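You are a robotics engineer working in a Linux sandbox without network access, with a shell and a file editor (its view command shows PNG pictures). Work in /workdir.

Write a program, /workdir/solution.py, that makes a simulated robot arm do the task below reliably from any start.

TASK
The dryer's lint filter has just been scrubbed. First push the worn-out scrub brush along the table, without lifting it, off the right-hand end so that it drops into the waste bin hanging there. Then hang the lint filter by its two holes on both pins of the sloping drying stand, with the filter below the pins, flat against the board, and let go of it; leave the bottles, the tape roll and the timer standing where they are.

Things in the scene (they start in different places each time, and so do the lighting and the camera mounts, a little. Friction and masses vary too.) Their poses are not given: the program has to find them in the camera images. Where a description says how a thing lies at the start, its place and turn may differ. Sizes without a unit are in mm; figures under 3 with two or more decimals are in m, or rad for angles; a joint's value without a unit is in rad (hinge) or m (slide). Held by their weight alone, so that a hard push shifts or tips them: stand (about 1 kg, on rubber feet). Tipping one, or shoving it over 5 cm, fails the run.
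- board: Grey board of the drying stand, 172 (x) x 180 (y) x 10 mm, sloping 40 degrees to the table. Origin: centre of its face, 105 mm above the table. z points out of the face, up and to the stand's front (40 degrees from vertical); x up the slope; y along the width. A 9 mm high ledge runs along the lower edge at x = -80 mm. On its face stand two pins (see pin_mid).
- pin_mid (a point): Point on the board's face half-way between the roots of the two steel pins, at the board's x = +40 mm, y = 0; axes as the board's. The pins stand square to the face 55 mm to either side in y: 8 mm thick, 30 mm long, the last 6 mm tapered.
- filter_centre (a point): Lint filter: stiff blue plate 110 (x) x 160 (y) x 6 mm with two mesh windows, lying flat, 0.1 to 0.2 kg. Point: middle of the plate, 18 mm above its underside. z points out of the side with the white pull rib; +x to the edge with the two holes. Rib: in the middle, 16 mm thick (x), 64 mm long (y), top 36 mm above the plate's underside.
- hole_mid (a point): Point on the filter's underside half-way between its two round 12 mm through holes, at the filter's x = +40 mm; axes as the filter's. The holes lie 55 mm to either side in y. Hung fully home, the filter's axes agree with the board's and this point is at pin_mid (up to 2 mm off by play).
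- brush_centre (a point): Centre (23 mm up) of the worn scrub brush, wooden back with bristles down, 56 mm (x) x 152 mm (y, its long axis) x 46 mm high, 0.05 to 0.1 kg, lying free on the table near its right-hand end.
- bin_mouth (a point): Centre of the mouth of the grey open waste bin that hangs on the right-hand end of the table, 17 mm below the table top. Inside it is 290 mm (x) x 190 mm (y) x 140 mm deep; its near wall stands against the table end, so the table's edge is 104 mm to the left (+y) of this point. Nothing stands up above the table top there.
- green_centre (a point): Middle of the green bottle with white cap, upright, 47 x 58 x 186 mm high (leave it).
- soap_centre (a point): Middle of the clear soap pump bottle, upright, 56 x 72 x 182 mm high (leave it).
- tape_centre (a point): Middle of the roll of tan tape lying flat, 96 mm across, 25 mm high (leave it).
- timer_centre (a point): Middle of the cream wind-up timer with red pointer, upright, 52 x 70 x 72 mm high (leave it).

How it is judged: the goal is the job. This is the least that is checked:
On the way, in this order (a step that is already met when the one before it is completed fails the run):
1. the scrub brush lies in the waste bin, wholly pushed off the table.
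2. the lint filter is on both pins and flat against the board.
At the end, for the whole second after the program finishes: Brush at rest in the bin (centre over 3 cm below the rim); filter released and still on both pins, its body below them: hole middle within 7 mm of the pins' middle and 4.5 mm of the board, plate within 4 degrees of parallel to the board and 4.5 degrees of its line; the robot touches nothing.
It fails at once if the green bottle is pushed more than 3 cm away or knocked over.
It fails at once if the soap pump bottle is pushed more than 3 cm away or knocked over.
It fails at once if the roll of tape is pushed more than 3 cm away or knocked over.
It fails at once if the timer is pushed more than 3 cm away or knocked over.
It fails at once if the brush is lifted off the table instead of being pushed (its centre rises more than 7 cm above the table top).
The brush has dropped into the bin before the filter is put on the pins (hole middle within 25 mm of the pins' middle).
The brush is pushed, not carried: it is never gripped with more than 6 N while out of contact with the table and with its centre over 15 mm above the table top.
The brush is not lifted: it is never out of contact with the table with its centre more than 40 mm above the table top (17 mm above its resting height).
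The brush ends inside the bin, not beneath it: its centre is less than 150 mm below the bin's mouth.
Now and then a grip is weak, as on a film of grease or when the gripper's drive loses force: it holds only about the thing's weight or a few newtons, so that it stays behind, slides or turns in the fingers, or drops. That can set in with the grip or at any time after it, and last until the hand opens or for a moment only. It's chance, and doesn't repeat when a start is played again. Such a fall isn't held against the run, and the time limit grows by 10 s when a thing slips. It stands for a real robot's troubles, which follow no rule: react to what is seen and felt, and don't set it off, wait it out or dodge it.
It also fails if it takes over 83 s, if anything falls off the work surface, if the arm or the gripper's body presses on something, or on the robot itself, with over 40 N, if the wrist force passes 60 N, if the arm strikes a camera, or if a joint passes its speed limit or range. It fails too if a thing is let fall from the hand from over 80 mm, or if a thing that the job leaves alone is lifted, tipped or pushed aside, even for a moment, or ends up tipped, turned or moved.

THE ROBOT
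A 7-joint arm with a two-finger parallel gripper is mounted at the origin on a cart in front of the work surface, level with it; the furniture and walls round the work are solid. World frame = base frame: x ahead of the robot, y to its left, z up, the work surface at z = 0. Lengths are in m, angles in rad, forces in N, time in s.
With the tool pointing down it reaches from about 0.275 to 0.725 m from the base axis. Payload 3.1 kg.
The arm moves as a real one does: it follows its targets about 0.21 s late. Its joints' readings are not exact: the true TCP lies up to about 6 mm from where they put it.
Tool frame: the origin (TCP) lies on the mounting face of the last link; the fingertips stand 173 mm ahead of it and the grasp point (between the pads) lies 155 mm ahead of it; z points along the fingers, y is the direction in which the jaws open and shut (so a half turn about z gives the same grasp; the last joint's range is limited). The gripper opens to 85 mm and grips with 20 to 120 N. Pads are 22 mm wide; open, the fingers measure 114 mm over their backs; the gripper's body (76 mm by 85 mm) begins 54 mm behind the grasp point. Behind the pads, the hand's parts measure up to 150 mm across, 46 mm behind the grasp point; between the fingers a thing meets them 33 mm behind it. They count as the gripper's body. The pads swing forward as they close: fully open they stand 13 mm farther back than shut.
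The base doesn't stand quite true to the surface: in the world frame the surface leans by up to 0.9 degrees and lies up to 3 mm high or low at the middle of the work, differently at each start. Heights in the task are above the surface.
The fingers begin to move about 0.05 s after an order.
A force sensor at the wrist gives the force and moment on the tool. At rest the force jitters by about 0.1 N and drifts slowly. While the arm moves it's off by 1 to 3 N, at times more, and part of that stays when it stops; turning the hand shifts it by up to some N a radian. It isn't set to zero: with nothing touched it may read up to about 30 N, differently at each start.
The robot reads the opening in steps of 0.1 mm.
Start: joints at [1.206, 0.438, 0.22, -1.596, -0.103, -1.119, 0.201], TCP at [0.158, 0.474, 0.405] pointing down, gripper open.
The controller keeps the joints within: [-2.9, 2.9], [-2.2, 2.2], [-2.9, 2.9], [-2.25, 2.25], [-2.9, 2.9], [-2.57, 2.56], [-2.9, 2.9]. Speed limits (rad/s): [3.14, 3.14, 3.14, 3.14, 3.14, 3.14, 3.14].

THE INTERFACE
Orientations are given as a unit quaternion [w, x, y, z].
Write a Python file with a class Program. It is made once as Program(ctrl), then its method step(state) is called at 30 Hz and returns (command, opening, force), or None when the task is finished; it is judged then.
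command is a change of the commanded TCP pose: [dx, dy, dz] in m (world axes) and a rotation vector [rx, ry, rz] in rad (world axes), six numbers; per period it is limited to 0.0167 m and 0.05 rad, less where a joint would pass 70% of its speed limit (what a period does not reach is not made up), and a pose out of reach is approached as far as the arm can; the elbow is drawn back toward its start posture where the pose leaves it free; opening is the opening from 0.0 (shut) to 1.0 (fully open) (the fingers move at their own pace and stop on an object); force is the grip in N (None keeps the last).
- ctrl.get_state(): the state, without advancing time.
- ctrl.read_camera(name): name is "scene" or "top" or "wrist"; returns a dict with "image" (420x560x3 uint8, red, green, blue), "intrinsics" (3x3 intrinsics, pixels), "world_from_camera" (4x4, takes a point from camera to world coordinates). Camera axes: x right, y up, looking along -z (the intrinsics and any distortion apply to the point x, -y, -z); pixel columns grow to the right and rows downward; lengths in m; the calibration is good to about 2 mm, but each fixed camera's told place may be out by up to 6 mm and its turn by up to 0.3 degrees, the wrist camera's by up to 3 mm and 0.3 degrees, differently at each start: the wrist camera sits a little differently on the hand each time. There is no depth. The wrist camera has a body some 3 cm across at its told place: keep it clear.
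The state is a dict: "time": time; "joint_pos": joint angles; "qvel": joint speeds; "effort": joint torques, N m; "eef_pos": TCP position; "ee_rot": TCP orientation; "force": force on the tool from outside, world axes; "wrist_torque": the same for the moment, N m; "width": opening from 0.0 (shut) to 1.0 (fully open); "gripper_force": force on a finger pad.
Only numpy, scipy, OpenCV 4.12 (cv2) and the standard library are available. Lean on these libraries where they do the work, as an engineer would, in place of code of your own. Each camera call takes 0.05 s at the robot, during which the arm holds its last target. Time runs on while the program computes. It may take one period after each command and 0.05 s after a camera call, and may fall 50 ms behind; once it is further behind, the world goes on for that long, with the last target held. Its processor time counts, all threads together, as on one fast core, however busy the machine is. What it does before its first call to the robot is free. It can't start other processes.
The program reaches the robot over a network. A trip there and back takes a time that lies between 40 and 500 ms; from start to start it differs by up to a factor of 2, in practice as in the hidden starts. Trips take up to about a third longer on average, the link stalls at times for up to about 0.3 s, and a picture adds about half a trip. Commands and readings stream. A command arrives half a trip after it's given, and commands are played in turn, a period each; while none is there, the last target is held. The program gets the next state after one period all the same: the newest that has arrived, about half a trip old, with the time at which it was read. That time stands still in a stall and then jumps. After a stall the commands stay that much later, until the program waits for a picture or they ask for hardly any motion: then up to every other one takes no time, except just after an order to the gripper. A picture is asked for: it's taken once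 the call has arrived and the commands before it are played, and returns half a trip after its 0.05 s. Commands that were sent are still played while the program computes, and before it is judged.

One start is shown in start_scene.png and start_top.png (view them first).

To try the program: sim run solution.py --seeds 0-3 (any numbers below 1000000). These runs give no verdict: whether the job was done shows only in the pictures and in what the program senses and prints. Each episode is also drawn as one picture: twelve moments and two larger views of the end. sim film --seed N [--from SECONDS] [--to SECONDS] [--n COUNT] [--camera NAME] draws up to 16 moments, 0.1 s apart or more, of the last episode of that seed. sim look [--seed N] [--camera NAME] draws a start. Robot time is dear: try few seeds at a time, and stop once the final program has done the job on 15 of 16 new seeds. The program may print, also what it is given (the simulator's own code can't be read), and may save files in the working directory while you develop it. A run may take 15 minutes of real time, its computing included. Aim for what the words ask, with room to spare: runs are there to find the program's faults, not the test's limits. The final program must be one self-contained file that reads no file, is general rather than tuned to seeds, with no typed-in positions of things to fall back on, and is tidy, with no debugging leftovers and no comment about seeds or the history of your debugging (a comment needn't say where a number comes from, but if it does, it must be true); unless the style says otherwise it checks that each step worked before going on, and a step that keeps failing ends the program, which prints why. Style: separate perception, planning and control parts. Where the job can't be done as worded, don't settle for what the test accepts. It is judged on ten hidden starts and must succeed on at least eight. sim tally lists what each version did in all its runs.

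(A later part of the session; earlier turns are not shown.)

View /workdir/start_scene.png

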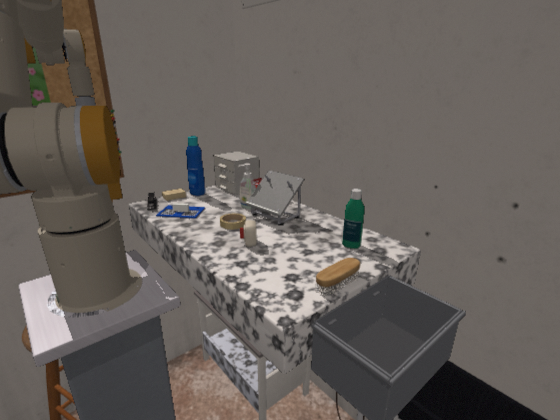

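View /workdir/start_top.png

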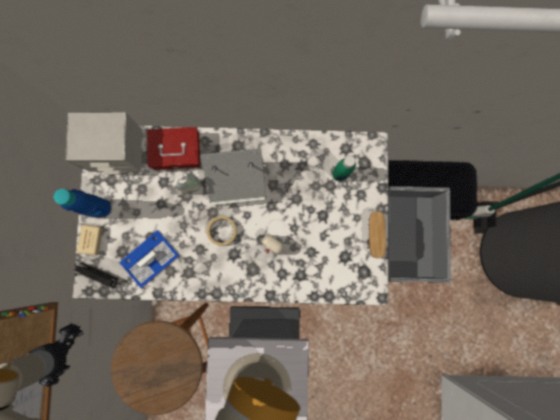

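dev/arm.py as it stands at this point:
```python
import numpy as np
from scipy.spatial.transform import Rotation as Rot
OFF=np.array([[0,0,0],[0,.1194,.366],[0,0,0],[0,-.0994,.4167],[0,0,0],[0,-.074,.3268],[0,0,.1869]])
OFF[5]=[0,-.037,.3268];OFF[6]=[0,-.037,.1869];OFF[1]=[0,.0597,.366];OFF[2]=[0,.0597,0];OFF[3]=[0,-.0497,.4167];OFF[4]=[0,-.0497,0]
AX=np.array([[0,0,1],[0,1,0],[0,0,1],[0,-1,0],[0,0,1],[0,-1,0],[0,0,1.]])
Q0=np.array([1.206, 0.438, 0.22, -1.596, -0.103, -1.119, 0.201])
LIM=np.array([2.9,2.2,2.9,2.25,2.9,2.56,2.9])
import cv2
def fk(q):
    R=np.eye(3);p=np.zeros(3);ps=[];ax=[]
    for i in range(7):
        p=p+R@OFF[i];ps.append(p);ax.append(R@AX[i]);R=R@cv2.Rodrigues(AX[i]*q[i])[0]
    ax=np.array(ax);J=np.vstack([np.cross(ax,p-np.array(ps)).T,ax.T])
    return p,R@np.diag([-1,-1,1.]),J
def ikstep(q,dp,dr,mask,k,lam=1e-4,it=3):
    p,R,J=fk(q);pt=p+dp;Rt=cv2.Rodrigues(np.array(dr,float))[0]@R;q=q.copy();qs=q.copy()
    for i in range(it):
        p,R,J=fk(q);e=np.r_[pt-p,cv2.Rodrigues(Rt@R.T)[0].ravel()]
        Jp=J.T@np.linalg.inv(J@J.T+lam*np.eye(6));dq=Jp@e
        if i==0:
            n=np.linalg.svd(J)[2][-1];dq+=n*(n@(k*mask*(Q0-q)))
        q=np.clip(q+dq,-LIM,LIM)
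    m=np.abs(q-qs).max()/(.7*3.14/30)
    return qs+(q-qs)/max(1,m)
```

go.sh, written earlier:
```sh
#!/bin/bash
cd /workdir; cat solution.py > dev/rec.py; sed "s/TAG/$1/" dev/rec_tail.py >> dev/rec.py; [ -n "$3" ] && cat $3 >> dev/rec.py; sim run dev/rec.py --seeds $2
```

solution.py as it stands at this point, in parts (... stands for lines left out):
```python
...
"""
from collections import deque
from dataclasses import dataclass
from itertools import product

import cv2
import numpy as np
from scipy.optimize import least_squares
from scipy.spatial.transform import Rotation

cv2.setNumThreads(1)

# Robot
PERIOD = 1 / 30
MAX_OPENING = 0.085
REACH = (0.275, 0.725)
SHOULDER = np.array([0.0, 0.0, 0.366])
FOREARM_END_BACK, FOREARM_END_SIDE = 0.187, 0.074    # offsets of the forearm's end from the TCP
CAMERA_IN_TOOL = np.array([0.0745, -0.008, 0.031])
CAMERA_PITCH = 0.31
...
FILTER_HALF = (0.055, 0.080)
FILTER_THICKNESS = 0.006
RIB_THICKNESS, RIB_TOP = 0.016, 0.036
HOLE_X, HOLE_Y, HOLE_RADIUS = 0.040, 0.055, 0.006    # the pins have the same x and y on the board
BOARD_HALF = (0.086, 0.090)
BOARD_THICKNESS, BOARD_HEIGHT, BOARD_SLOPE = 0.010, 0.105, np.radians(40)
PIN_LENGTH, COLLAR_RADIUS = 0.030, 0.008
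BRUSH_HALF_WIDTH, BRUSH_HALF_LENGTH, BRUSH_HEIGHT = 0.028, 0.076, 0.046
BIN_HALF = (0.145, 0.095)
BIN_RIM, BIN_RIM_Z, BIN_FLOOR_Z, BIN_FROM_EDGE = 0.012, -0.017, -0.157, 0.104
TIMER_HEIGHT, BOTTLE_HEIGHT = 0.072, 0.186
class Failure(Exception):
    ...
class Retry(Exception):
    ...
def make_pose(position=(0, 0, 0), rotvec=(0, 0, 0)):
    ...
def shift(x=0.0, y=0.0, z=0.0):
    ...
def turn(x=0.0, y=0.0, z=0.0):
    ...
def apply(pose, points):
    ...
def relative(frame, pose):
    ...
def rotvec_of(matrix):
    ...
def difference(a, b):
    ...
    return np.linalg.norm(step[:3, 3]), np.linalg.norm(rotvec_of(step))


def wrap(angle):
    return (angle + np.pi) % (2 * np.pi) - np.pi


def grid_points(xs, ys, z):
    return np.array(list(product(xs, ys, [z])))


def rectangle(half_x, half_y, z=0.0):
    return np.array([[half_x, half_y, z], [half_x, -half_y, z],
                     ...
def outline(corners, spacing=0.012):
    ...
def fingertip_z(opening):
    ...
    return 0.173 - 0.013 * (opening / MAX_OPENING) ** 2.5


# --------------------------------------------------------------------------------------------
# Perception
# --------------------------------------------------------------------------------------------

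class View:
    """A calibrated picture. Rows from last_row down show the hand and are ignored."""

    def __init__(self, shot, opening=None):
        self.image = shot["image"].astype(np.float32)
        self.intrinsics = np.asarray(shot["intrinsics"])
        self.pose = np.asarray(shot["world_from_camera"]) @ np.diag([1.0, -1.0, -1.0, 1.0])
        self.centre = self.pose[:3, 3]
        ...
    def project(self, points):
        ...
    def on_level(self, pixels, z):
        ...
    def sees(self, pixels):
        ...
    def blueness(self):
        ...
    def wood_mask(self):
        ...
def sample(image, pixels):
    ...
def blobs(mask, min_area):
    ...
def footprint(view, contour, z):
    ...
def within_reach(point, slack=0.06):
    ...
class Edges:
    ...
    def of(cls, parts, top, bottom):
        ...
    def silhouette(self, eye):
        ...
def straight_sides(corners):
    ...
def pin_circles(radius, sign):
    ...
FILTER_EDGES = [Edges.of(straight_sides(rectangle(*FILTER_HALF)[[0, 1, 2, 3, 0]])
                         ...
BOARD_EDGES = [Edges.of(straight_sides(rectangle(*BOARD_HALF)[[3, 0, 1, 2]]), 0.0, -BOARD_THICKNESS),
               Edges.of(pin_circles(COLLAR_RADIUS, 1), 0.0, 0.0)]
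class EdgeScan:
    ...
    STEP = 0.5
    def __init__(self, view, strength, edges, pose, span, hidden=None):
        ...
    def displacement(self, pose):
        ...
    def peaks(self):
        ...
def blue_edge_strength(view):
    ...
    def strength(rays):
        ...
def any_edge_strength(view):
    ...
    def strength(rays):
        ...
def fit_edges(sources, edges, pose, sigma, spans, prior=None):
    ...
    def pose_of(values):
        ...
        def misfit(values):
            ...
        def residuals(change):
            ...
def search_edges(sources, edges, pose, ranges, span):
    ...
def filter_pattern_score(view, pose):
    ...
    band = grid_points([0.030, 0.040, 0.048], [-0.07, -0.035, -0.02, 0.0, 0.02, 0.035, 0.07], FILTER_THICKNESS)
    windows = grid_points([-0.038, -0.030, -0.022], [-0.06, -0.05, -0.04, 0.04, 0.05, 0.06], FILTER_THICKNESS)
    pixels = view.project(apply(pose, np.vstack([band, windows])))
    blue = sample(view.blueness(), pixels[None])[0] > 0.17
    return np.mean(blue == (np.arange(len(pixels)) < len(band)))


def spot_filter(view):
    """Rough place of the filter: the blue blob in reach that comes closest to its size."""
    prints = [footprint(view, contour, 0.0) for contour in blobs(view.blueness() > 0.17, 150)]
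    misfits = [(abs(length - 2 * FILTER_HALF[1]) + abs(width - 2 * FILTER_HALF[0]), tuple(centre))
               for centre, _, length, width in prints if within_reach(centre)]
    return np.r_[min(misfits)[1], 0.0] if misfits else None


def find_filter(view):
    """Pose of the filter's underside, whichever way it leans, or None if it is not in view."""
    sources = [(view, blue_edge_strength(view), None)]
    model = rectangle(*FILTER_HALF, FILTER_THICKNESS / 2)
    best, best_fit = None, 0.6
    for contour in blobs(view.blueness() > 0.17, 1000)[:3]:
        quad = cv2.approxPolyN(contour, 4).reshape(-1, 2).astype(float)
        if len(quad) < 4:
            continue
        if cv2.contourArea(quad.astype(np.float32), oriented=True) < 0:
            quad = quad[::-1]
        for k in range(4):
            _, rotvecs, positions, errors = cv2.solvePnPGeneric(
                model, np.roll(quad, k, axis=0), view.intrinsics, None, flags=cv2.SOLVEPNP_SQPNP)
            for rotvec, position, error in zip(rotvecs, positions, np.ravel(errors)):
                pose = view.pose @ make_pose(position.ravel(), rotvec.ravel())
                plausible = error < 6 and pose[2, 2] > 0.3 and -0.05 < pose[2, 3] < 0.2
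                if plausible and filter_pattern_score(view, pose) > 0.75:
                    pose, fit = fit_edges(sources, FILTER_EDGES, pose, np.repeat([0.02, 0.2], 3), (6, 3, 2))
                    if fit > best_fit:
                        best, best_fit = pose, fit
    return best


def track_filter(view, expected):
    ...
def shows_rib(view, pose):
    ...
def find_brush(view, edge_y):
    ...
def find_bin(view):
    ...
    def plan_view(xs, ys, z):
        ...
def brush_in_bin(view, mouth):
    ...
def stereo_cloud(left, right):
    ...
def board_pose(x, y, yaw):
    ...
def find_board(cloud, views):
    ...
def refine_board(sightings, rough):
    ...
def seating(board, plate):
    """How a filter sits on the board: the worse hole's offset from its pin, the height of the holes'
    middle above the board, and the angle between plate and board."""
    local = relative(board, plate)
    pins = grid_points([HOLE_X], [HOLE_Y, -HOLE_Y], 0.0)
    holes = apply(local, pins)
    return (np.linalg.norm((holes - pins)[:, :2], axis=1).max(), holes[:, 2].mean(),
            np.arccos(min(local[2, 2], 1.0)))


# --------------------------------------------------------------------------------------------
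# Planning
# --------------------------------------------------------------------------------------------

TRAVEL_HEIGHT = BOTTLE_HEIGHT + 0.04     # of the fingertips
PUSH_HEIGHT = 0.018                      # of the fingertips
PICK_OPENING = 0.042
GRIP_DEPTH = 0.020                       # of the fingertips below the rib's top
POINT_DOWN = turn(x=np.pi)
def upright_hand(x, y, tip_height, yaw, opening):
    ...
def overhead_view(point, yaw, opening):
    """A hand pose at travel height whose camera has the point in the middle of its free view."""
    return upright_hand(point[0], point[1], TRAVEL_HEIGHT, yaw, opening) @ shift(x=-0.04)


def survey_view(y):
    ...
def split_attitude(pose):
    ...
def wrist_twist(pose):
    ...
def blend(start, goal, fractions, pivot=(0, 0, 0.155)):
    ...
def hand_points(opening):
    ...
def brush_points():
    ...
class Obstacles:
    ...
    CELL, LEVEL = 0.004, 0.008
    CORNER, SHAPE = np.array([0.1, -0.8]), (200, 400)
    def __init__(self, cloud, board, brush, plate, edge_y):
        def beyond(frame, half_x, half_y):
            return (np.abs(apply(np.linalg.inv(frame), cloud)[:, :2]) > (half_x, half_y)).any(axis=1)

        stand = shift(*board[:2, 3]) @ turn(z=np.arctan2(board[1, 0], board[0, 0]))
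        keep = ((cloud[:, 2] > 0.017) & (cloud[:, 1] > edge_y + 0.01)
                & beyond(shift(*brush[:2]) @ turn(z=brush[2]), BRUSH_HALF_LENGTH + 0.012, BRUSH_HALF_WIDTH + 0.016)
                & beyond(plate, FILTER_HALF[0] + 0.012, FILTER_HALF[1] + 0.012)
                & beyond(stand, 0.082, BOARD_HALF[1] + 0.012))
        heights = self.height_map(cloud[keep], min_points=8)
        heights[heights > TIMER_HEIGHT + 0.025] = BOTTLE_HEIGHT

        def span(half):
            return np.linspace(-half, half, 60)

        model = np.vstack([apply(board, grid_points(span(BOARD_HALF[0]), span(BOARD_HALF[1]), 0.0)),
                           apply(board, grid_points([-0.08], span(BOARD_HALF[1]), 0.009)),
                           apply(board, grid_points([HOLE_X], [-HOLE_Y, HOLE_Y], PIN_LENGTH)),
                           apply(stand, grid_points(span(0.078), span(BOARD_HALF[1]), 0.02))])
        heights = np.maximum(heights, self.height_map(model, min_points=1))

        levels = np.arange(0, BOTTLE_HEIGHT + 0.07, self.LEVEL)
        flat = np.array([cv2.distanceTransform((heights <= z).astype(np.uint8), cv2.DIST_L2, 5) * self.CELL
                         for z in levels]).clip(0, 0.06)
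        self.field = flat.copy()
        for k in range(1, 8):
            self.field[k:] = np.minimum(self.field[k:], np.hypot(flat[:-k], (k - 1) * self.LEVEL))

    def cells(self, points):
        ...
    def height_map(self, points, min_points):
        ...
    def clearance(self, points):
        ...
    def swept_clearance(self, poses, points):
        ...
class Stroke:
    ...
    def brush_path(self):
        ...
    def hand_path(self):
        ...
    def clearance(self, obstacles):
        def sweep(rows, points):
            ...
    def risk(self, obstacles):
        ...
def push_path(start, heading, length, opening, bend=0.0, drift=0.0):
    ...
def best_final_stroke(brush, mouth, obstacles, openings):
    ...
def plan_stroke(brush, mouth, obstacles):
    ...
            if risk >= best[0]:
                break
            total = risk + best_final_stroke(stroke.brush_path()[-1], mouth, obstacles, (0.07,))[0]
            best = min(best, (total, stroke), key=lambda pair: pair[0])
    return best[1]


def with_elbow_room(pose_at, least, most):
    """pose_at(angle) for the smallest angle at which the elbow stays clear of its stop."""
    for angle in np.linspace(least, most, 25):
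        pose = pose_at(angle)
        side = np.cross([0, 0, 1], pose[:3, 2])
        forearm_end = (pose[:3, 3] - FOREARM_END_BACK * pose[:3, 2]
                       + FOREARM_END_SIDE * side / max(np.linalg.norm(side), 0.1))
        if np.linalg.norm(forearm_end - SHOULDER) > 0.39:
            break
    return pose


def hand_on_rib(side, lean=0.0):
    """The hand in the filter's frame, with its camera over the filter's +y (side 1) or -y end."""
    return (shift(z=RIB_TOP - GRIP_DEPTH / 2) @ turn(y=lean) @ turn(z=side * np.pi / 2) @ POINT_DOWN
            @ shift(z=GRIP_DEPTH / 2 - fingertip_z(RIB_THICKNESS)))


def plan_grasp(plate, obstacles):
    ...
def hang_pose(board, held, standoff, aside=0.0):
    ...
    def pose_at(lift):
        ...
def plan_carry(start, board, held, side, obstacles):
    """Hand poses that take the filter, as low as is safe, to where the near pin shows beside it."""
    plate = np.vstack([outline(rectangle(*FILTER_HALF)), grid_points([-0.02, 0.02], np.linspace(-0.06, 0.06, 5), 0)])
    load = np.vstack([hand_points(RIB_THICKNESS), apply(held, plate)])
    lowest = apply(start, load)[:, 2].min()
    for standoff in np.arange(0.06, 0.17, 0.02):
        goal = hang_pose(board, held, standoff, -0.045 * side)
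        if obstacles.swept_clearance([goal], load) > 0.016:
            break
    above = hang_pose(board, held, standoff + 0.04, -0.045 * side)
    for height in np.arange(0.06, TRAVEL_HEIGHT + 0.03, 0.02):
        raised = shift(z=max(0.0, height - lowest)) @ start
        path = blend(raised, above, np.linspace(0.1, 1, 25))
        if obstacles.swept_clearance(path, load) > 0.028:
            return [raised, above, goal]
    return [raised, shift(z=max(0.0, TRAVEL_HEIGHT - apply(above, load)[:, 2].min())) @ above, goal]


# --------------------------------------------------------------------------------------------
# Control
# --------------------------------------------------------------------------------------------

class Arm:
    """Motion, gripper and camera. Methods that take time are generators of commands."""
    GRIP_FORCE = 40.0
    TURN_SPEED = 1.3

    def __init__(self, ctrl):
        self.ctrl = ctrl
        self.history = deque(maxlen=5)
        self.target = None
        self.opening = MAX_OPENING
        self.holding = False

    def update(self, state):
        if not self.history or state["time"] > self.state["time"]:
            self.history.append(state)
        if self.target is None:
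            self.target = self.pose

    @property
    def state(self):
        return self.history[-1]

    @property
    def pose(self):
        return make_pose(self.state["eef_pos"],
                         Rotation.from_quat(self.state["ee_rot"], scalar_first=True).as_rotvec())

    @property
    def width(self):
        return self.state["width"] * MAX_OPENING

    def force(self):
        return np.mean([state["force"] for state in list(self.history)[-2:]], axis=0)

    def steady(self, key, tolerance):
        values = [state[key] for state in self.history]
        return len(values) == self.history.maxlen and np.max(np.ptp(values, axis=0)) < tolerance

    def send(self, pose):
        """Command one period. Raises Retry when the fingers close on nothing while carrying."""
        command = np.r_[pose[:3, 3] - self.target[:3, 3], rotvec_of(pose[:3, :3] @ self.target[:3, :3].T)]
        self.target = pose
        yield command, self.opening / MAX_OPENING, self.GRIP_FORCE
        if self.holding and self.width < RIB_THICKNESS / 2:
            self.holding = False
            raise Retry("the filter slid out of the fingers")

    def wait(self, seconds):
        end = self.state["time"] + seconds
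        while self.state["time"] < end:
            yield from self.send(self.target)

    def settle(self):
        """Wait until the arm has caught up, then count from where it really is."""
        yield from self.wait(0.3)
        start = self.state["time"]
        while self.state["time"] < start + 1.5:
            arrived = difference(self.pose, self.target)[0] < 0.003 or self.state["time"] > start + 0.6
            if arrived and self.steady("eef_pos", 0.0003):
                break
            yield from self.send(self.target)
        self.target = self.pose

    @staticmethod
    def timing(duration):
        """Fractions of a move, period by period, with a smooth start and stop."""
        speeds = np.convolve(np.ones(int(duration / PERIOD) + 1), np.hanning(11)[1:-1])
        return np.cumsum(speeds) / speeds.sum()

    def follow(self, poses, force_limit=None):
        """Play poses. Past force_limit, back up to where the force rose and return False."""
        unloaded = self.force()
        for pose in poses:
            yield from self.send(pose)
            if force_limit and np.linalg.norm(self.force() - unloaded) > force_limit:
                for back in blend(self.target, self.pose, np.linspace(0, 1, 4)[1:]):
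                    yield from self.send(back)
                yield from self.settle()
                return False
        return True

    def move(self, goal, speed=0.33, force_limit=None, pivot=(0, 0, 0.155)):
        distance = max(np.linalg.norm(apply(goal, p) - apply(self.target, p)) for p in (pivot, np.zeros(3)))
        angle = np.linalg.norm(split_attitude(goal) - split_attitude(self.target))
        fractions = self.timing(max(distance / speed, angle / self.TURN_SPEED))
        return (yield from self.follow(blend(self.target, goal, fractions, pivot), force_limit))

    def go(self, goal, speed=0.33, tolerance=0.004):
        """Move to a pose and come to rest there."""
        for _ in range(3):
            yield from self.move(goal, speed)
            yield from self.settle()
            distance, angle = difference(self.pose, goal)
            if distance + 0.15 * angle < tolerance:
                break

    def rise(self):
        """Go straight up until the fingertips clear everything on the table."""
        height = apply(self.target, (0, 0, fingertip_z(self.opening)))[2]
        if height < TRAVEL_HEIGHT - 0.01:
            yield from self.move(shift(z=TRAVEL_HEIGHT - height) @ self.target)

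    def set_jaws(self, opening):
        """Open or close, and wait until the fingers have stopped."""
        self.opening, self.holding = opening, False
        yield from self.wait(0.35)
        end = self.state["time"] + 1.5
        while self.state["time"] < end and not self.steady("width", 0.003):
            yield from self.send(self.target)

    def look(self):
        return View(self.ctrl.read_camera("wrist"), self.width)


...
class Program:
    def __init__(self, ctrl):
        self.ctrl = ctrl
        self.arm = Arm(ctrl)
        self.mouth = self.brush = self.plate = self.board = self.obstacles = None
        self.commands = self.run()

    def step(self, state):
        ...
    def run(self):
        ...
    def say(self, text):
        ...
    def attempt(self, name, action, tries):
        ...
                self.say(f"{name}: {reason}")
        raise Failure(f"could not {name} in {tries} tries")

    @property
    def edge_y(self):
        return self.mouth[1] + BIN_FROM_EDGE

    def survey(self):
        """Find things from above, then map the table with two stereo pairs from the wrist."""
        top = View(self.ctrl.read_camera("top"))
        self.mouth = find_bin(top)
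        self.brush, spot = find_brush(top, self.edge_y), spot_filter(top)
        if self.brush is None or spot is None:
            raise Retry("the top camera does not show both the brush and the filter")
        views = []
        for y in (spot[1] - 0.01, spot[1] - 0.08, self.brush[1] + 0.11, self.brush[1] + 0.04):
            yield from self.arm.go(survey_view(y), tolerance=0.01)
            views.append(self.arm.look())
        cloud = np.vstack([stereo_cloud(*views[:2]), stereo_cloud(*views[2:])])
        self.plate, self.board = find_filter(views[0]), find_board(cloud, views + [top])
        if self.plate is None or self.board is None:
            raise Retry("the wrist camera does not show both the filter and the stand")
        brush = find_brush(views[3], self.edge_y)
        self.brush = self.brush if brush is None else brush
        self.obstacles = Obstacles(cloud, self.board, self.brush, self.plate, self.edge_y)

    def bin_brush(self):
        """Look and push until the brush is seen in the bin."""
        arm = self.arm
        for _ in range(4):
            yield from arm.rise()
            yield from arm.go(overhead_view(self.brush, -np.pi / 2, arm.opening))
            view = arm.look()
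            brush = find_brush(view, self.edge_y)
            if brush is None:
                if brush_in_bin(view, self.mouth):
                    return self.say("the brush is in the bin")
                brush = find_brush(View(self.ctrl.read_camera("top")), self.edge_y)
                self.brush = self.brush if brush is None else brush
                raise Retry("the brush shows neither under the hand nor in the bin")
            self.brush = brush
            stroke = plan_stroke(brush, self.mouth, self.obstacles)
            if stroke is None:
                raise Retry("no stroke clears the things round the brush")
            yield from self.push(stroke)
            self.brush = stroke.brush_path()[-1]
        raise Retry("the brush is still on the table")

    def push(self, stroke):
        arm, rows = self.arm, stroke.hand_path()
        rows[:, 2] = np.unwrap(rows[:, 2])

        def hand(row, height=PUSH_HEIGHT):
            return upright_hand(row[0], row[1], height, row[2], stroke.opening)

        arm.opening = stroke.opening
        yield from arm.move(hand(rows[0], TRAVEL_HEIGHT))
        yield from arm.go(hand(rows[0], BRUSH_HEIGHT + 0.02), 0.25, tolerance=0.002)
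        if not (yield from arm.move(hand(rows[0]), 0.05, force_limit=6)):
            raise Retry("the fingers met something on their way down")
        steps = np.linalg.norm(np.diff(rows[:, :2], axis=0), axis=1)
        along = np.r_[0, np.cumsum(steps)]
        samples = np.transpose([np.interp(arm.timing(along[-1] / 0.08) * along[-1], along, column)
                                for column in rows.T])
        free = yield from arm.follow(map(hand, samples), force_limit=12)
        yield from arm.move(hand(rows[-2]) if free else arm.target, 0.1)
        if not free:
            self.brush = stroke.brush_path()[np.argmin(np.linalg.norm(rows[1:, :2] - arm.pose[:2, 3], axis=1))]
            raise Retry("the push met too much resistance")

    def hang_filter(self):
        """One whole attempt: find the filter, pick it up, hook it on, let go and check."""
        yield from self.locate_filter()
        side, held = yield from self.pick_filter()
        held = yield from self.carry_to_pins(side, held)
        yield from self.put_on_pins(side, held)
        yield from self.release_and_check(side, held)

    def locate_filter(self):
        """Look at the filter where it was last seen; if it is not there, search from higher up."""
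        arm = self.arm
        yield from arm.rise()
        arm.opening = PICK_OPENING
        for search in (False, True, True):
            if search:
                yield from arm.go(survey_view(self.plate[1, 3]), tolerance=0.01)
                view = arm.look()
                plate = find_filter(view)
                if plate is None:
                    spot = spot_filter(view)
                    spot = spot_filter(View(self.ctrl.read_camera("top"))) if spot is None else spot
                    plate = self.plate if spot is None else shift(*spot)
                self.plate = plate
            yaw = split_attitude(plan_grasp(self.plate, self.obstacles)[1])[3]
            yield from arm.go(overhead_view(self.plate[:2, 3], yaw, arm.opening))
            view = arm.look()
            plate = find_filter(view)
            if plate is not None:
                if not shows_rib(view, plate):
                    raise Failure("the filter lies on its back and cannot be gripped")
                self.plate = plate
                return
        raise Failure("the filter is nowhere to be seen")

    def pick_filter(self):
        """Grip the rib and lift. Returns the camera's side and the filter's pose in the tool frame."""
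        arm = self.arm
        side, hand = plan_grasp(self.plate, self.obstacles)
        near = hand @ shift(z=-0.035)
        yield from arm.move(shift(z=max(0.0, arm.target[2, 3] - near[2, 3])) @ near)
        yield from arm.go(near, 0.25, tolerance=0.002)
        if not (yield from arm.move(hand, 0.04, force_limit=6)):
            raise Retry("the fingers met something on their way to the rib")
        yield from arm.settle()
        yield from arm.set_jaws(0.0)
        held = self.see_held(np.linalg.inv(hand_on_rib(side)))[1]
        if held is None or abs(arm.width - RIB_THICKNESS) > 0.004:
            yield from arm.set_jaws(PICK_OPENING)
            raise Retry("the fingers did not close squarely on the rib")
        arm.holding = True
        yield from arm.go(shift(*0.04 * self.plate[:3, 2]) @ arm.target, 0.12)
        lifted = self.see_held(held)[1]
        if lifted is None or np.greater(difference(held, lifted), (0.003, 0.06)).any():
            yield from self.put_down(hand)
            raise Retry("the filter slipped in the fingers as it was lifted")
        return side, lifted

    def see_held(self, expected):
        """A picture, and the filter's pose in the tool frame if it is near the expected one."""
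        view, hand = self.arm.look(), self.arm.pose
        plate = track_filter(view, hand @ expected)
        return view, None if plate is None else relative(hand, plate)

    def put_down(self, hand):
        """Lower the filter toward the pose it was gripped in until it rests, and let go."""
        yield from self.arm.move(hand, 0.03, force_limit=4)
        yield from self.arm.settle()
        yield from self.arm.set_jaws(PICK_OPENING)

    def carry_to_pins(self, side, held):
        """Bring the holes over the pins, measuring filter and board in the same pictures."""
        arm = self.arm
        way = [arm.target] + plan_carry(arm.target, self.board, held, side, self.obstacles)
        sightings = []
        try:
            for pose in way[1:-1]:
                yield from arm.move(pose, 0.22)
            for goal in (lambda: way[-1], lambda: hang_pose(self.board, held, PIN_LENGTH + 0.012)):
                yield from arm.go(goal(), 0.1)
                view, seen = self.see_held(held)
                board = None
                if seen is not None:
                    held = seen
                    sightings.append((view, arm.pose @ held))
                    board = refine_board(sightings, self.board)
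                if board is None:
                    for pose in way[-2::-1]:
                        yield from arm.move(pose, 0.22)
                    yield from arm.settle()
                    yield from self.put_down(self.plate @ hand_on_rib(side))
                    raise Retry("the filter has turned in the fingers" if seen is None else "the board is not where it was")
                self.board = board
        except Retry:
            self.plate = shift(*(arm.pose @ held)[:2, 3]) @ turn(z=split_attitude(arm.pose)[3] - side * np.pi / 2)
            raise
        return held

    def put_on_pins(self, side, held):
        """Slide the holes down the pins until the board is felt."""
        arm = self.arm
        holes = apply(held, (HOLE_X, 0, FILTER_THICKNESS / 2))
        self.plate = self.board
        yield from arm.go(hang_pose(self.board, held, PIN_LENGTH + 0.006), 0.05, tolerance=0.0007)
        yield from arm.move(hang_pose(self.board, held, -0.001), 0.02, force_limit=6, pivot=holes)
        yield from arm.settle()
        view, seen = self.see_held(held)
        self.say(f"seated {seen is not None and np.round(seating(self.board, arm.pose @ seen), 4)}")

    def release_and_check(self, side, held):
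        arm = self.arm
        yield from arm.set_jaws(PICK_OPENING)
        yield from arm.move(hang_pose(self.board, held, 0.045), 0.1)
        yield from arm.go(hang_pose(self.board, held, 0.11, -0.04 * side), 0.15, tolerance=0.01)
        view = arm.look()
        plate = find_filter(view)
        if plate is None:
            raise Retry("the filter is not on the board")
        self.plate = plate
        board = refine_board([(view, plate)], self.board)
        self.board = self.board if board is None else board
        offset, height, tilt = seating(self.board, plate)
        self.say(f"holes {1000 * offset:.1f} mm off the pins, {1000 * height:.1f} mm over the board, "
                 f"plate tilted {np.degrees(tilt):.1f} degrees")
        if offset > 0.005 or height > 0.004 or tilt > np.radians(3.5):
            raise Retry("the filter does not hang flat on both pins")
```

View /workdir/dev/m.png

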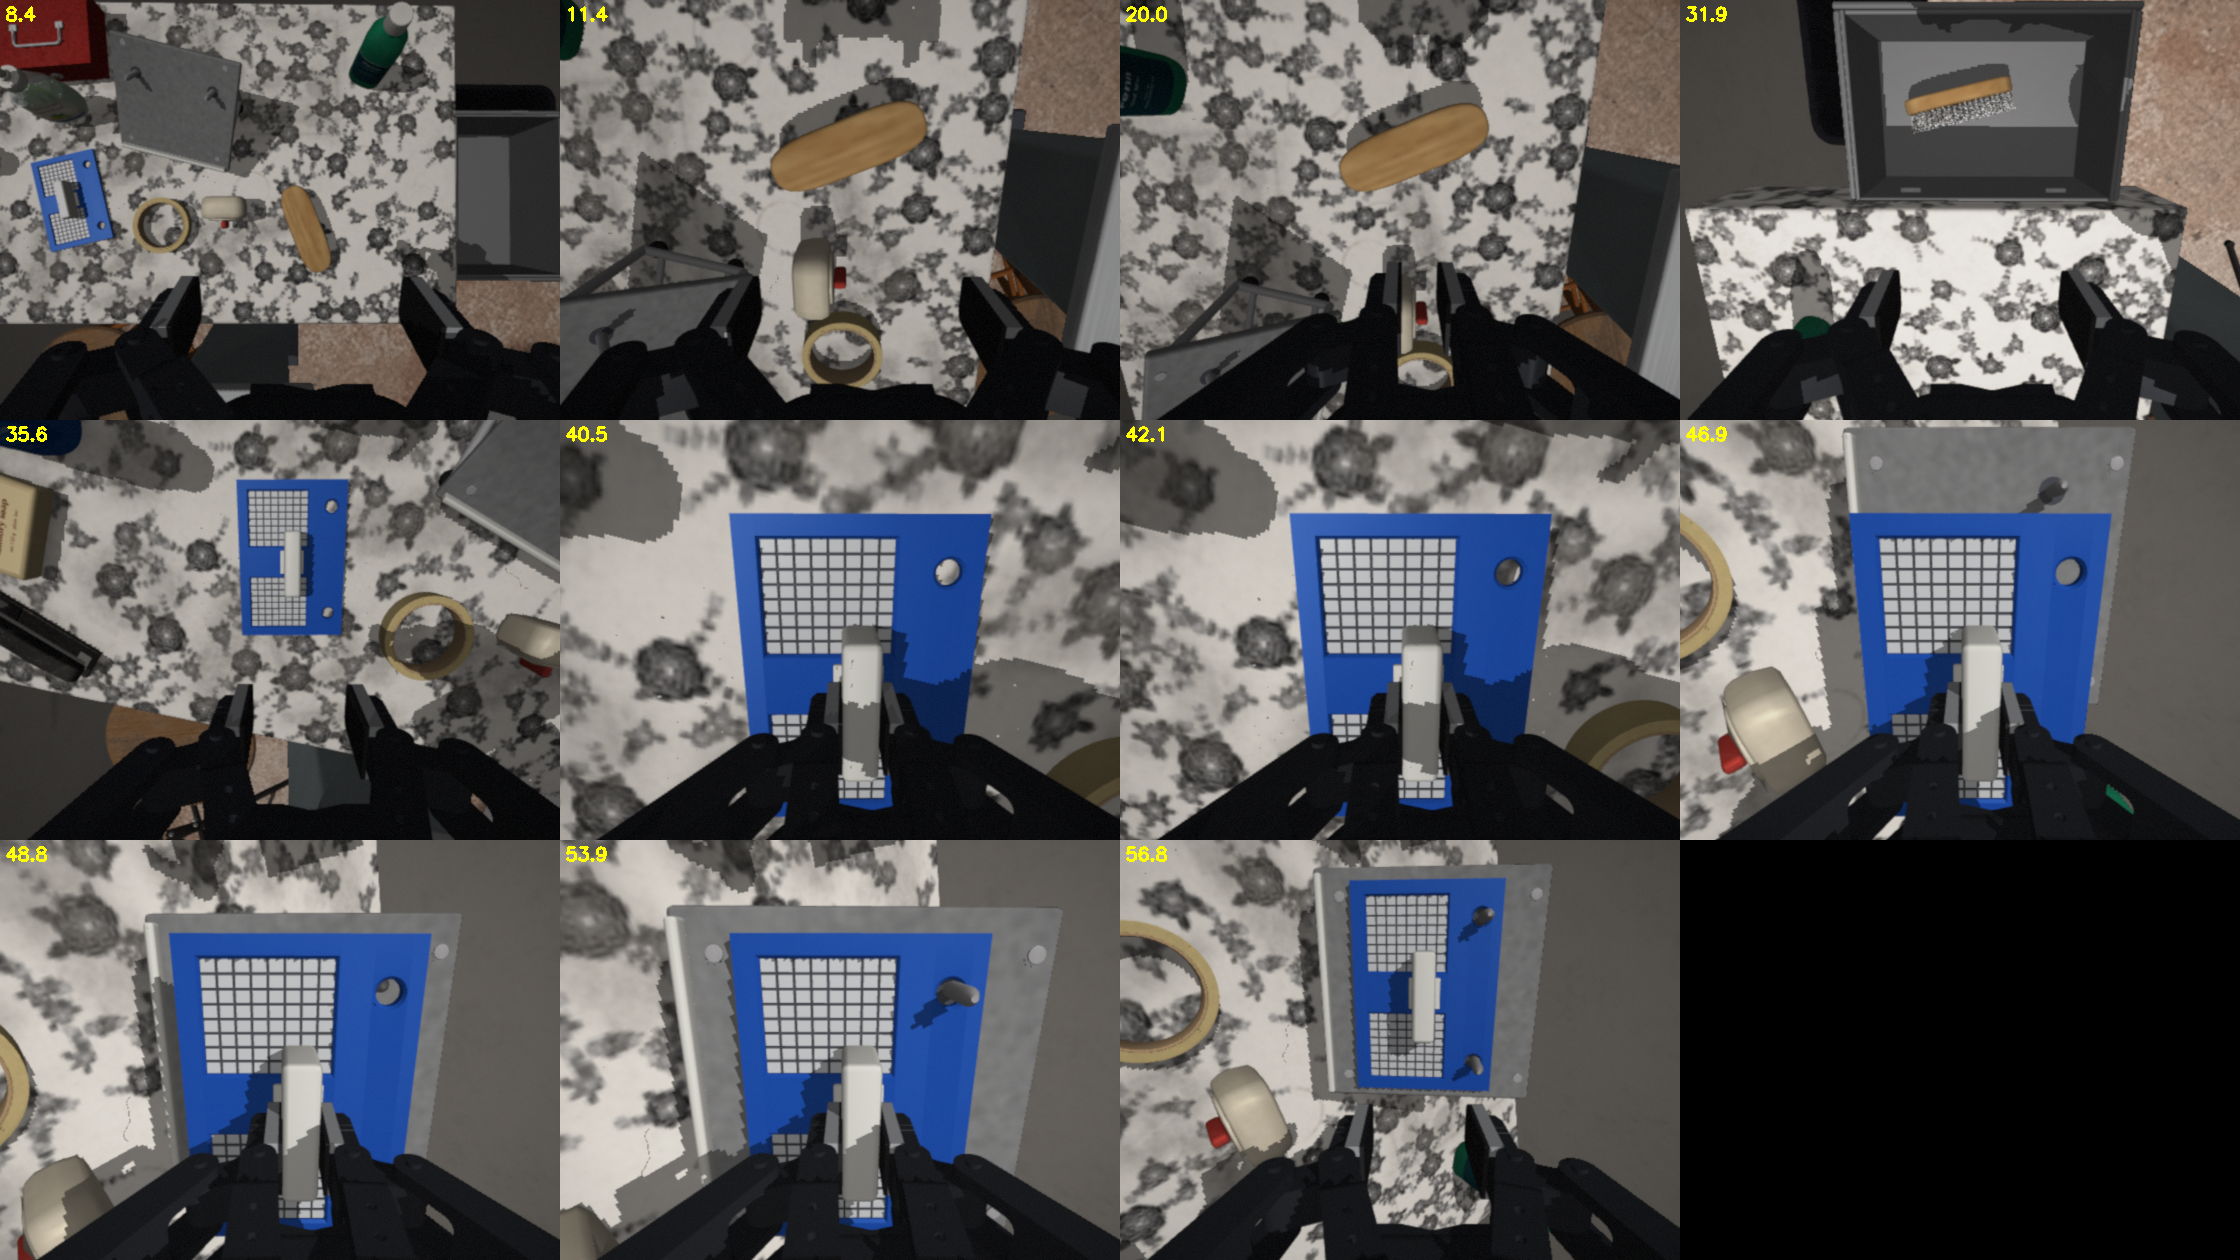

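```bash
cd /workdir; python3 - <<'E'
s=open('solution.py').read()
def rep(a,b):
    global s
    assert s.count(a)==1,(s.count(a),a)
    s=s.replace(a,b)
def between(a,b,new):
    global s
    i=s.index(a);j=s.index(b,i) if b else len(s)
    s=s[:i]+new+s[j:]
between('def spot_filter','def find_filter','''def spot_filter(view):
    """Rough pose of the filter, up to a half turn: the blue blob in reach closest to its size."""
    prints = [footprint(view, contour, 0.0) for contour in blobs(view.blueness() > BLUE, 150)]
    misfits = [(abs(length - 2 * FILTER_HALF[1]) + abs(width - 2 * FILTER_HALF[0]), *centre, angle)
               for centre, angle, length, width in prints if within_reach(centre)]
    if not misfits:
        return None
    _, x, y, angle = min(misfits)
    return shift(x, y) @ turn(z=wrap(2 * angle - np.pi) / 2)


''')
s=s.replace('> 0.17','> BLUE').replace('< 0.17','< BLUE')
rep('''class View:
''','''BLUE = 0.17      # least blueness of the filter's plate


class View:
''')
rep('''def grid_points(''','''def first_found(*options):
    return next((option for option in options if option is not None), None)


def grid_points(''')
rep('''    return upright_hand(point[0], point[1], TRAVEL_HEIGHT, yaw, opening) @ shift(x=-0.04)''',
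'''    return upright_hand(point[0], point[1], TRAVEL_HEIGHT + max(0.0, point[2]), yaw, opening) @ shift(x=-0.04)''')
rep('''        heights[heights > TIMER_HEIGHT + 0.025] = BOTTLE_HEIGHT
''','''        # Stereo sees bottles only in patches, so whatever outgrows the timer counts as a whole bottle.
        labels, count = ndimage.label(ndimage.binary_dilation(heights > 0.03, iterations=2))
        tall = ndimage.sum_labels(heights > TIMER_HEIGHT + 0.025, labels, np.arange(count + 1)) >= 4
        heights[tall[labels] & (heights > 0.03)] = BOTTLE_HEIGHT
''')
rep('from scipy.optimize','from scipy import ndimage\nfrom scipy.optimize')
between('    above = hang_pose(board, held, standoff + 0.04','# ------','''    above = hang_pose(board, held, standoff + 0.04, -0.045 * side)
    for height, detour in product(np.arange(0.06, TRAVEL_HEIGHT + 0.02, 0.02), (0.0, 0.04, 0.08)):
        raised = shift(z=max(0.0, height - lowest)) @ start
        way = [raised, above]
        if detour:
            way.insert(1, shift(x=-detour) @ blend(raised, above, [0.3])[0])
        path = [pose for a, b in zip(way, way[1:]) for pose in blend(a, b, np.linspace(0.1, 1, 15))]
        if obstacles.swept_clearance(path, load) > 0.026 and all(map(has_elbow_room, way[1:-1])):
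            return way + [goal]
    return [raised, shift(z=max(0.0, TRAVEL_HEIGHT - apply(above, load)[:, 2].min())) @ above, goal]


''')
between('def with_elbow_room','def hand_on_rib','''def has_elbow_room(pose):
    """Whether the forearm's end is far enough from the shoulder to keep the elbow off its stop."""
    side = np.cross([0, 0, 1], pose[:3, 2])
    forearm_end = (pose[:3, 3] - FOREARM_END_BACK * pose[:3, 2]
                   + FOREARM_END_SIDE * side / max(np.linalg.norm(side), 0.3))
    return np.linalg.norm(forearm_end - SHOULDER) > 0.39


def with_elbow_room(pose_at, least, most):
    """pose_at(angle) for the smallest angle that leaves the elbow room, or else for the largest."""
    return next(filter(has_elbow_room, map(pose_at, np.linspace(least, most, 25))), pose_at(most))


''')
between('    def settle(self)','    @staticmethod','''    def error(self, goal):
        distance, angle = difference(self.pose, goal)
        return distance + 0.15 * angle

    def settle(self, tolerance=0.003):
        """Wait for the arm to catch up. If it rests elsewhere, count on from where it really is."""
        yield from self.wait(0.2)
        start = self.state["time"]
        while self.error(self.target) > tolerance or not self.steady("eef_pos", tolerance / 3):
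            waited = self.state["time"] - start
            if waited > 1.5 or waited > 0.55 and self.steady("eef_pos", 0.0004):
                self.target = self.pose
                break
            yield from self.send(self.target)

''')
between('    def follow(self','    def rise(self)','''    def follow(self, poses, force_limit=None):
        """Play poses. Past force_limit, back up to where the force began to rise and return False."""
        unloaded, free_pose = self.force(), self.pose
        for pose in poses:
            yield from self.send(pose)
            load = np.linalg.norm(self.force() - unloaded)
            if force_limit is None or load < force_limit / 2:
                free_pose = self.pose
            elif load > force_limit:
                for back in blend(self.target, free_pose, np.linspace(0, 1, 4)[1:]):
                    yield from self.send(back)
                yield from self.wait(0.4)
                return False
        return True

    def path_to(self, goal, speed, start=None, pivot=(0, 0, 0.155)):
        start = first_found(start, self.target)
        distance = max(np.linalg.norm(apply(goal, p) - apply(start, p)) for p in (pivot, np.zeros(3)))
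        angle = np.linalg.norm(split_attitude(goal) - split_attitude(start))
        return blend(start, goal, self.timing(max(distance / speed, angle / self.TURN_SPEED)), pivot)

    def move(self, goal, speed=SPEED):
        yield from self.follow(self.path_to(goal, speed))

    def feel_to(self, goal, speed, force_limit):
        """Move and come to rest, unless something is in the way. Returns whether the goal was reached."""
        return (yield from self.follow(self.path_to(goal, speed) + [goal] * 10, force_limit))

    def go(self, goal, speed=SPEED, tolerance=0.008):
        """Move to a pose and come to rest there."""
        for _ in range(3):
            yield from self.move(goal, speed)
            yield from self.settle(tolerance)
            if self.error(goal) <= tolerance:
                return
        if self.error(goal) > tolerance + 0.008:
            raise Retry("the arm cannot reach the pose it needs")

''')
rep('''    TURN_SPEED = 1.3
''','''    SPEED, TURN_SPEED = 0.38, 1.3
''')
rep('''        return View(self.ctrl.read_camera("wrist"), self.width)
''','''        shot = self.ctrl.read_camera("wrist")
        self.update(self.ctrl.get_state())
        return View(shot, self.width)
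''')
between('        views = []\n        for y in','    def bin_brush','''        views = []
        for y in (spot[1, 3] - 0.01, spot[1, 3] - 0.08, self.brush[1] + 0.11, self.brush[1] + 0.04):
            yield from self.arm.go(survey_view(y))
            views.append(self.arm.look())
        cloud = np.vstack([stereo_cloud(*views[:2]), stereo_cloud(*views[2:])])
        self.board = find_board(cloud, views + [top])
        if self.board is None:
            raise Retry("the wrist camera does not show the stand")
        self.plate = first_found(find_filter(views[0]), spot)
        self.brush = first_found(find_brush(views[3], self.edge_y), self.brush)
        self.obstacles = Obstacles(cloud, self.board, self.brush, self.plate, self.edge_y)

''')
rep('''        top = View(self.ctrl.read_camera("top"))
''','''        top = self.top_view()
''')
rep('''    def survey(self):''','''    def top_view(self):
        return View(self.ctrl.read_camera("top"))

    def survey(self):''')
rep('overhead_view(self.brush, -np.pi','overhead_view((*self.brush[:2], 0.0), -np.pi')
rep('''                brush = find_brush(View(self.ctrl.read_camera("top")), self.edge_y)
                self.brush = self.brush if brush is None else brush
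''','''                self.brush = first_found(find_brush(self.top_view(), self.edge_y), self.brush)
''')
rep('''0.02), 0.25, tolerance=0.002)
        if not (yield from arm.move(hand(rows[0]), 0.05, force_limit=6)):''','''0.015), 0.28, tolerance=0.003)
        if not (yield from arm.feel_to(hand(rows[0]), 0.05, force_limit=6)):''')
between('    def hang_filter',None,'''    def hang_filter(self):
        """One whole attempt: find the filter, pick it up, hook it on, let go and check."""
        yield from self.locate_filter()
        if is_on_pins(self.board, self.plate) and (yield from self.check_hanging(self.side)):
            return
        hand = yield from self.pick_filter()
        way = [self.arm.target] + plan_carry(self.arm.target, self.board, self.held, self.side, self.obstacles)
        try:
            for pose in way[1:-1]:
                yield from self.arm.move(pose, 0.24)
            yield from self.put_on_pins(way[-1])
        except Retry:
            if self.arm.holding:
                for pose in way[::-1]:
                    yield from self.arm.move(pose, 0.2)
                yield from self.put_down(hand)
            else:
                self.plate = self.arm.pose @ self.held
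            raise
        yield from self.arm.set_jaws(PICK_OPENING)
        yield from self.arm.move(hang_pose(self.board, self.held, 0.045), 0.1)
        if not (yield from self.check_hanging(self.side)):
            raise Retry("the filter does not hang flat on both pins")

    def locate_filter(self):
        """Look at the filter where it was last seen; if it is not there, search from higher up."""
        arm = self.arm
        yield from arm.rise()
        arm.opening = PICK_OPENING
        for search in (False, True, True):
            if search:
                yield from arm.go(survey_view(self.plate[1, 3]))
                view = arm.look()
                self.plate = first_found(find_filter(view), spot_filter(self.top_view()), spot_filter(view), self.plate)
            yaw = split_attitude(plan_grasp(self.plate, self.obstacles)[1])[3]
            yield from arm.go(overhead_view(self.plate[:3, 3], yaw, arm.opening), tolerance=0.005)
            view = arm.look()
            plate = find_filter(view)
            if plate is not None:
                if not shows_rib(view, plate):
                    raise Failure("the filter lies on its back and cannot be gripped")
                self.plate = plate
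                return
        raise Failure("the filter is nowhere to be seen")

    def pick_filter(self):
        """Grip the rib, lift a little and check that the filter came along. Returns the gripping pose."""
        arm = self.arm
        self.side, hand = plan_grasp(self.plate, self.obstacles)
        near = hand @ shift(z=-0.03)
        yield from arm.move(shift(z=max(0.0, arm.target[2, 3] - near[2, 3])) @ near)
        yield from arm.go(near, 0.28, tolerance=0.003)
        if not (yield from arm.feel_to(hand, 0.04, force_limit=6)):
            raise Retry("the fingers met something on their way to the rib")
        yield from arm.set_jaws(0.0)
        self.held = np.linalg.inv(hand_on_rib(self.side))
        if not (arm.grips(RIB_THICKNESS) and self.see_held(arm.look())):
            yield from arm.set_jaws(PICK_OPENING)
            raise Retry("the fingers did not close firmly on the rib")
        arm.holding, gripped = True, self.held
        yield from arm.go(shift(*0.04 * self.plate[:3, 2]) @ hand, 0.12, tolerance=0.005)
        firm = self.see_held(arm.look()) and arm.grips(RIB_THICKNESS)
        if not firm or np.greater(difference(gripped, self.held), (0.004, 0.08)).any():
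            yield from self.put_down(hand)
            raise Retry("the filter slipped in the fingers as it was lifted")
        return hand

    def see_held(self, view):
        """Update the filter's pose in the tool frame; False if it has moved too far to be followed."""
        plate = track_filter(view, self.arm.pose @ self.held)
        if plate is not None:
            self.held = relative(self.arm.pose, plate)
        return plate is not None

    def put_down(self, hand):
        """Lower the filter toward the pose it was gripped in until it rests, and let go."""
        yield from self.arm.settle()
        yield from self.arm.feel_to(hand, 0.03, force_limit=5)
        yield from self.arm.set_jaws(PICK_OPENING)

    def sight_pins(self, hand, sightings):
        """Measure the filter and the board in one picture, so that the camera's errors cancel."""
        yield from self.arm.go(hand, 0.1, tolerance=0.0025)
        view = self.arm.look()
        if not self.see_held(view):
            raise Retry("the filter has turned in the fingers")
        sightings.append((view, self.arm.pose @ self.held))
        board = refine_board(sightings, self.board)
        if board is None:
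            raise Retry("the board's edges are not where they were")
        self.board = board

    def put_on_pins(self, side_view):
        """Line the holes up with the pins and slide them down until the board is felt."""
        arm = self.arm

        def at(standoff):
            return hang_pose(self.board, self.held, standoff)

        for _ in range(3):
            sightings = []
            yield from self.sight_pins(side_view, sightings)
            yield from self.sight_pins(at(PIN_LENGTH + 0.012), sightings)
            yield from arm.go(at(PIN_LENGTH + 0.006), 0.05, tolerance=0.001)
            holes = apply(self.held, (HOLE_X, 0, FILTER_THICKNESS / 2))
            path = (arm.path_to(at(0.005), 0.02, pivot=holes) + arm.path_to(at(-0.003), 0.008, at(0.005), holes))
            yield from arm.follow(path + path[-1:] * 8, force_limit=5)
            if not self.see_held(arm.look()) or is_on_pins(self.board, arm.pose @ self.held):
                return
            self.say("the holes did not go onto the pins; lining up again")
            yield from arm.move(shift(*0.035 * self.board[:3, 2]) @ arm.target, 0.06)
        raise Retry("the holes keep missing the pins")

    def check_hanging(self, side):
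        """Look at the released filter from in front of the board; True if it hangs flat on both pins."""
        yield from self.arm.go(hang_pose(self.board, np.linalg.inv(hand_on_rib(side)), 0.12, -0.04 * side), 0.2)
        view = self.arm.look()
        plate = find_filter(view)
        if plate is None:
            self.plate = self.board
            return False
        self.plate = plate
        self.board = first_found(refine_board([(view, plate)], self.board), self.board)
        offset, height, tilt = seating(self.board, plate)
        self.say(f"the holes are {1000 * offset:.1f} mm off the pins and {1000 * height:.1f} mm above the board; "
                 f"the plate is {np.degrees(tilt):.1f} degrees off parallel")
        return offset < 0.005 and height < 0.004 and tilt < np.radians(3.5)
''')
rep('''    def set_jaws(self''','''    def grips(self, thickness):
        """Whether the fingers press firmly on something of about this thickness."""
        return abs(self.width - thickness) < 0.004 and self.state["gripper_force"] > self.GRIP_FORCE / 3

    def set_jaws(self''')
rep('''self.obstacles = None
''','''self.obstacles = None
        self.side, self.held = 1, None      # the camera's end of the filter; its pose in the tool frame
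''')
rep('''            np.arccos(min(local[2, 2], 1.0)))
''','''            np.arccos(min(local[2, 2], 1.0)))


def is_on_pins(board, plate):
    offset, height, _ = seating(board, plate)
    return offset < 0.007 and height < PIN_LENGTH / 2
''')
open('solution.py','w').write(s)
E
time dev/go.sh r2 7-10
```

```text
seed 7: ran (50.7 s, 0.37 s of it while the program computed)
  peaks (forces smoothed over 0.04 s; joint_speed as a share of its limit): {'wrist_N': 16.71, 'joint_speed': 0.45}
  printed:
    [ 28.0 s] the brush is in the bin
    [ 49.3 s] the holes are 2.3 mm off the pins and 2.8 mm above the board; the plate is 0.6 degrees off parallel
    [ 49.3 s] done: the brush is in the bin and the filter hangs on both pins
    /workdir/data/r2_218745130.pkl
seed 8: ran (61.56 s, 0.54 s of it while the program computed)
  peaks (forces smoothed over 0.04 s; joint_speed as a share of its limit): {'wrist_N': 22.02, 'joint_speed': 0.44}
  printed:
    [ 30.7 s] the brush is in the bin
    [ 38.4 s] hang the filter: the filter slid out of the fingers
    [ 60.1 s] the holes are 2.2 mm off the pins and -6.8 mm above the board; the plate is 1.1 degrees off parallel
    [ 60.1 s] done: the brush is in the bin and the filter hangs on both pins
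    /workdir/data/r2_218811463.pkl
seed 9: ran (52.63 s, 0.32 s of it while the program computed)
  peaks (forces smoothed over 0.04 s; joint_speed as a share of its limit): {'wrist_N': 8.11, 'joint_speed': 0.54}
  printed:
    [ 20.3 s] the brush is in the bin
    [ 28.5 s] hang the filter: the filter slid out of the fingers
    [ 51.2 s] the holes are 2.1 mm off the pins and 2.2 mm above the board; the plate is 1.3 degrees off parallel
    [ 51.2 s] done: the brush is in the bin and the filter hangs on both pins
    /workdir/data/r2_218790341.pkl
seed 10: ran (12.44 s, 0.57 s of it while the program computed)
  peaks (forces smoothed over 0.04 s; joint_speed as a share of its limit): {'wrist_N': 2.01, 'joint_speed': 0.43}
  printed:
    [  9.3 s] push the brush into the bin: no stroke clears the things round the brush
    [ 10.2 s] push the brush into the bin: no stroke clears the things round the brush
    [ 11.0 s] push the brush into the bin: no stroke clears the things round the brush
    [ 11.0 s] stopped: could not push the brush into the bin in 3 tries
    /workdir/data/r2_218636932.pkl
seed 7 drawn, picture: /workdir/pics/film_31_7.png
seed 8 drawn, picture: /workdir/pics/film_31_8.png
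seed 9 drawn, picture: /workdir/pics/film_31_9.png
seed 10 drawn, picture: /workdir/pics/film_31_10.png
4 run

real	4m10.837s
user	0m0.070s
sys	0m0.049s
```

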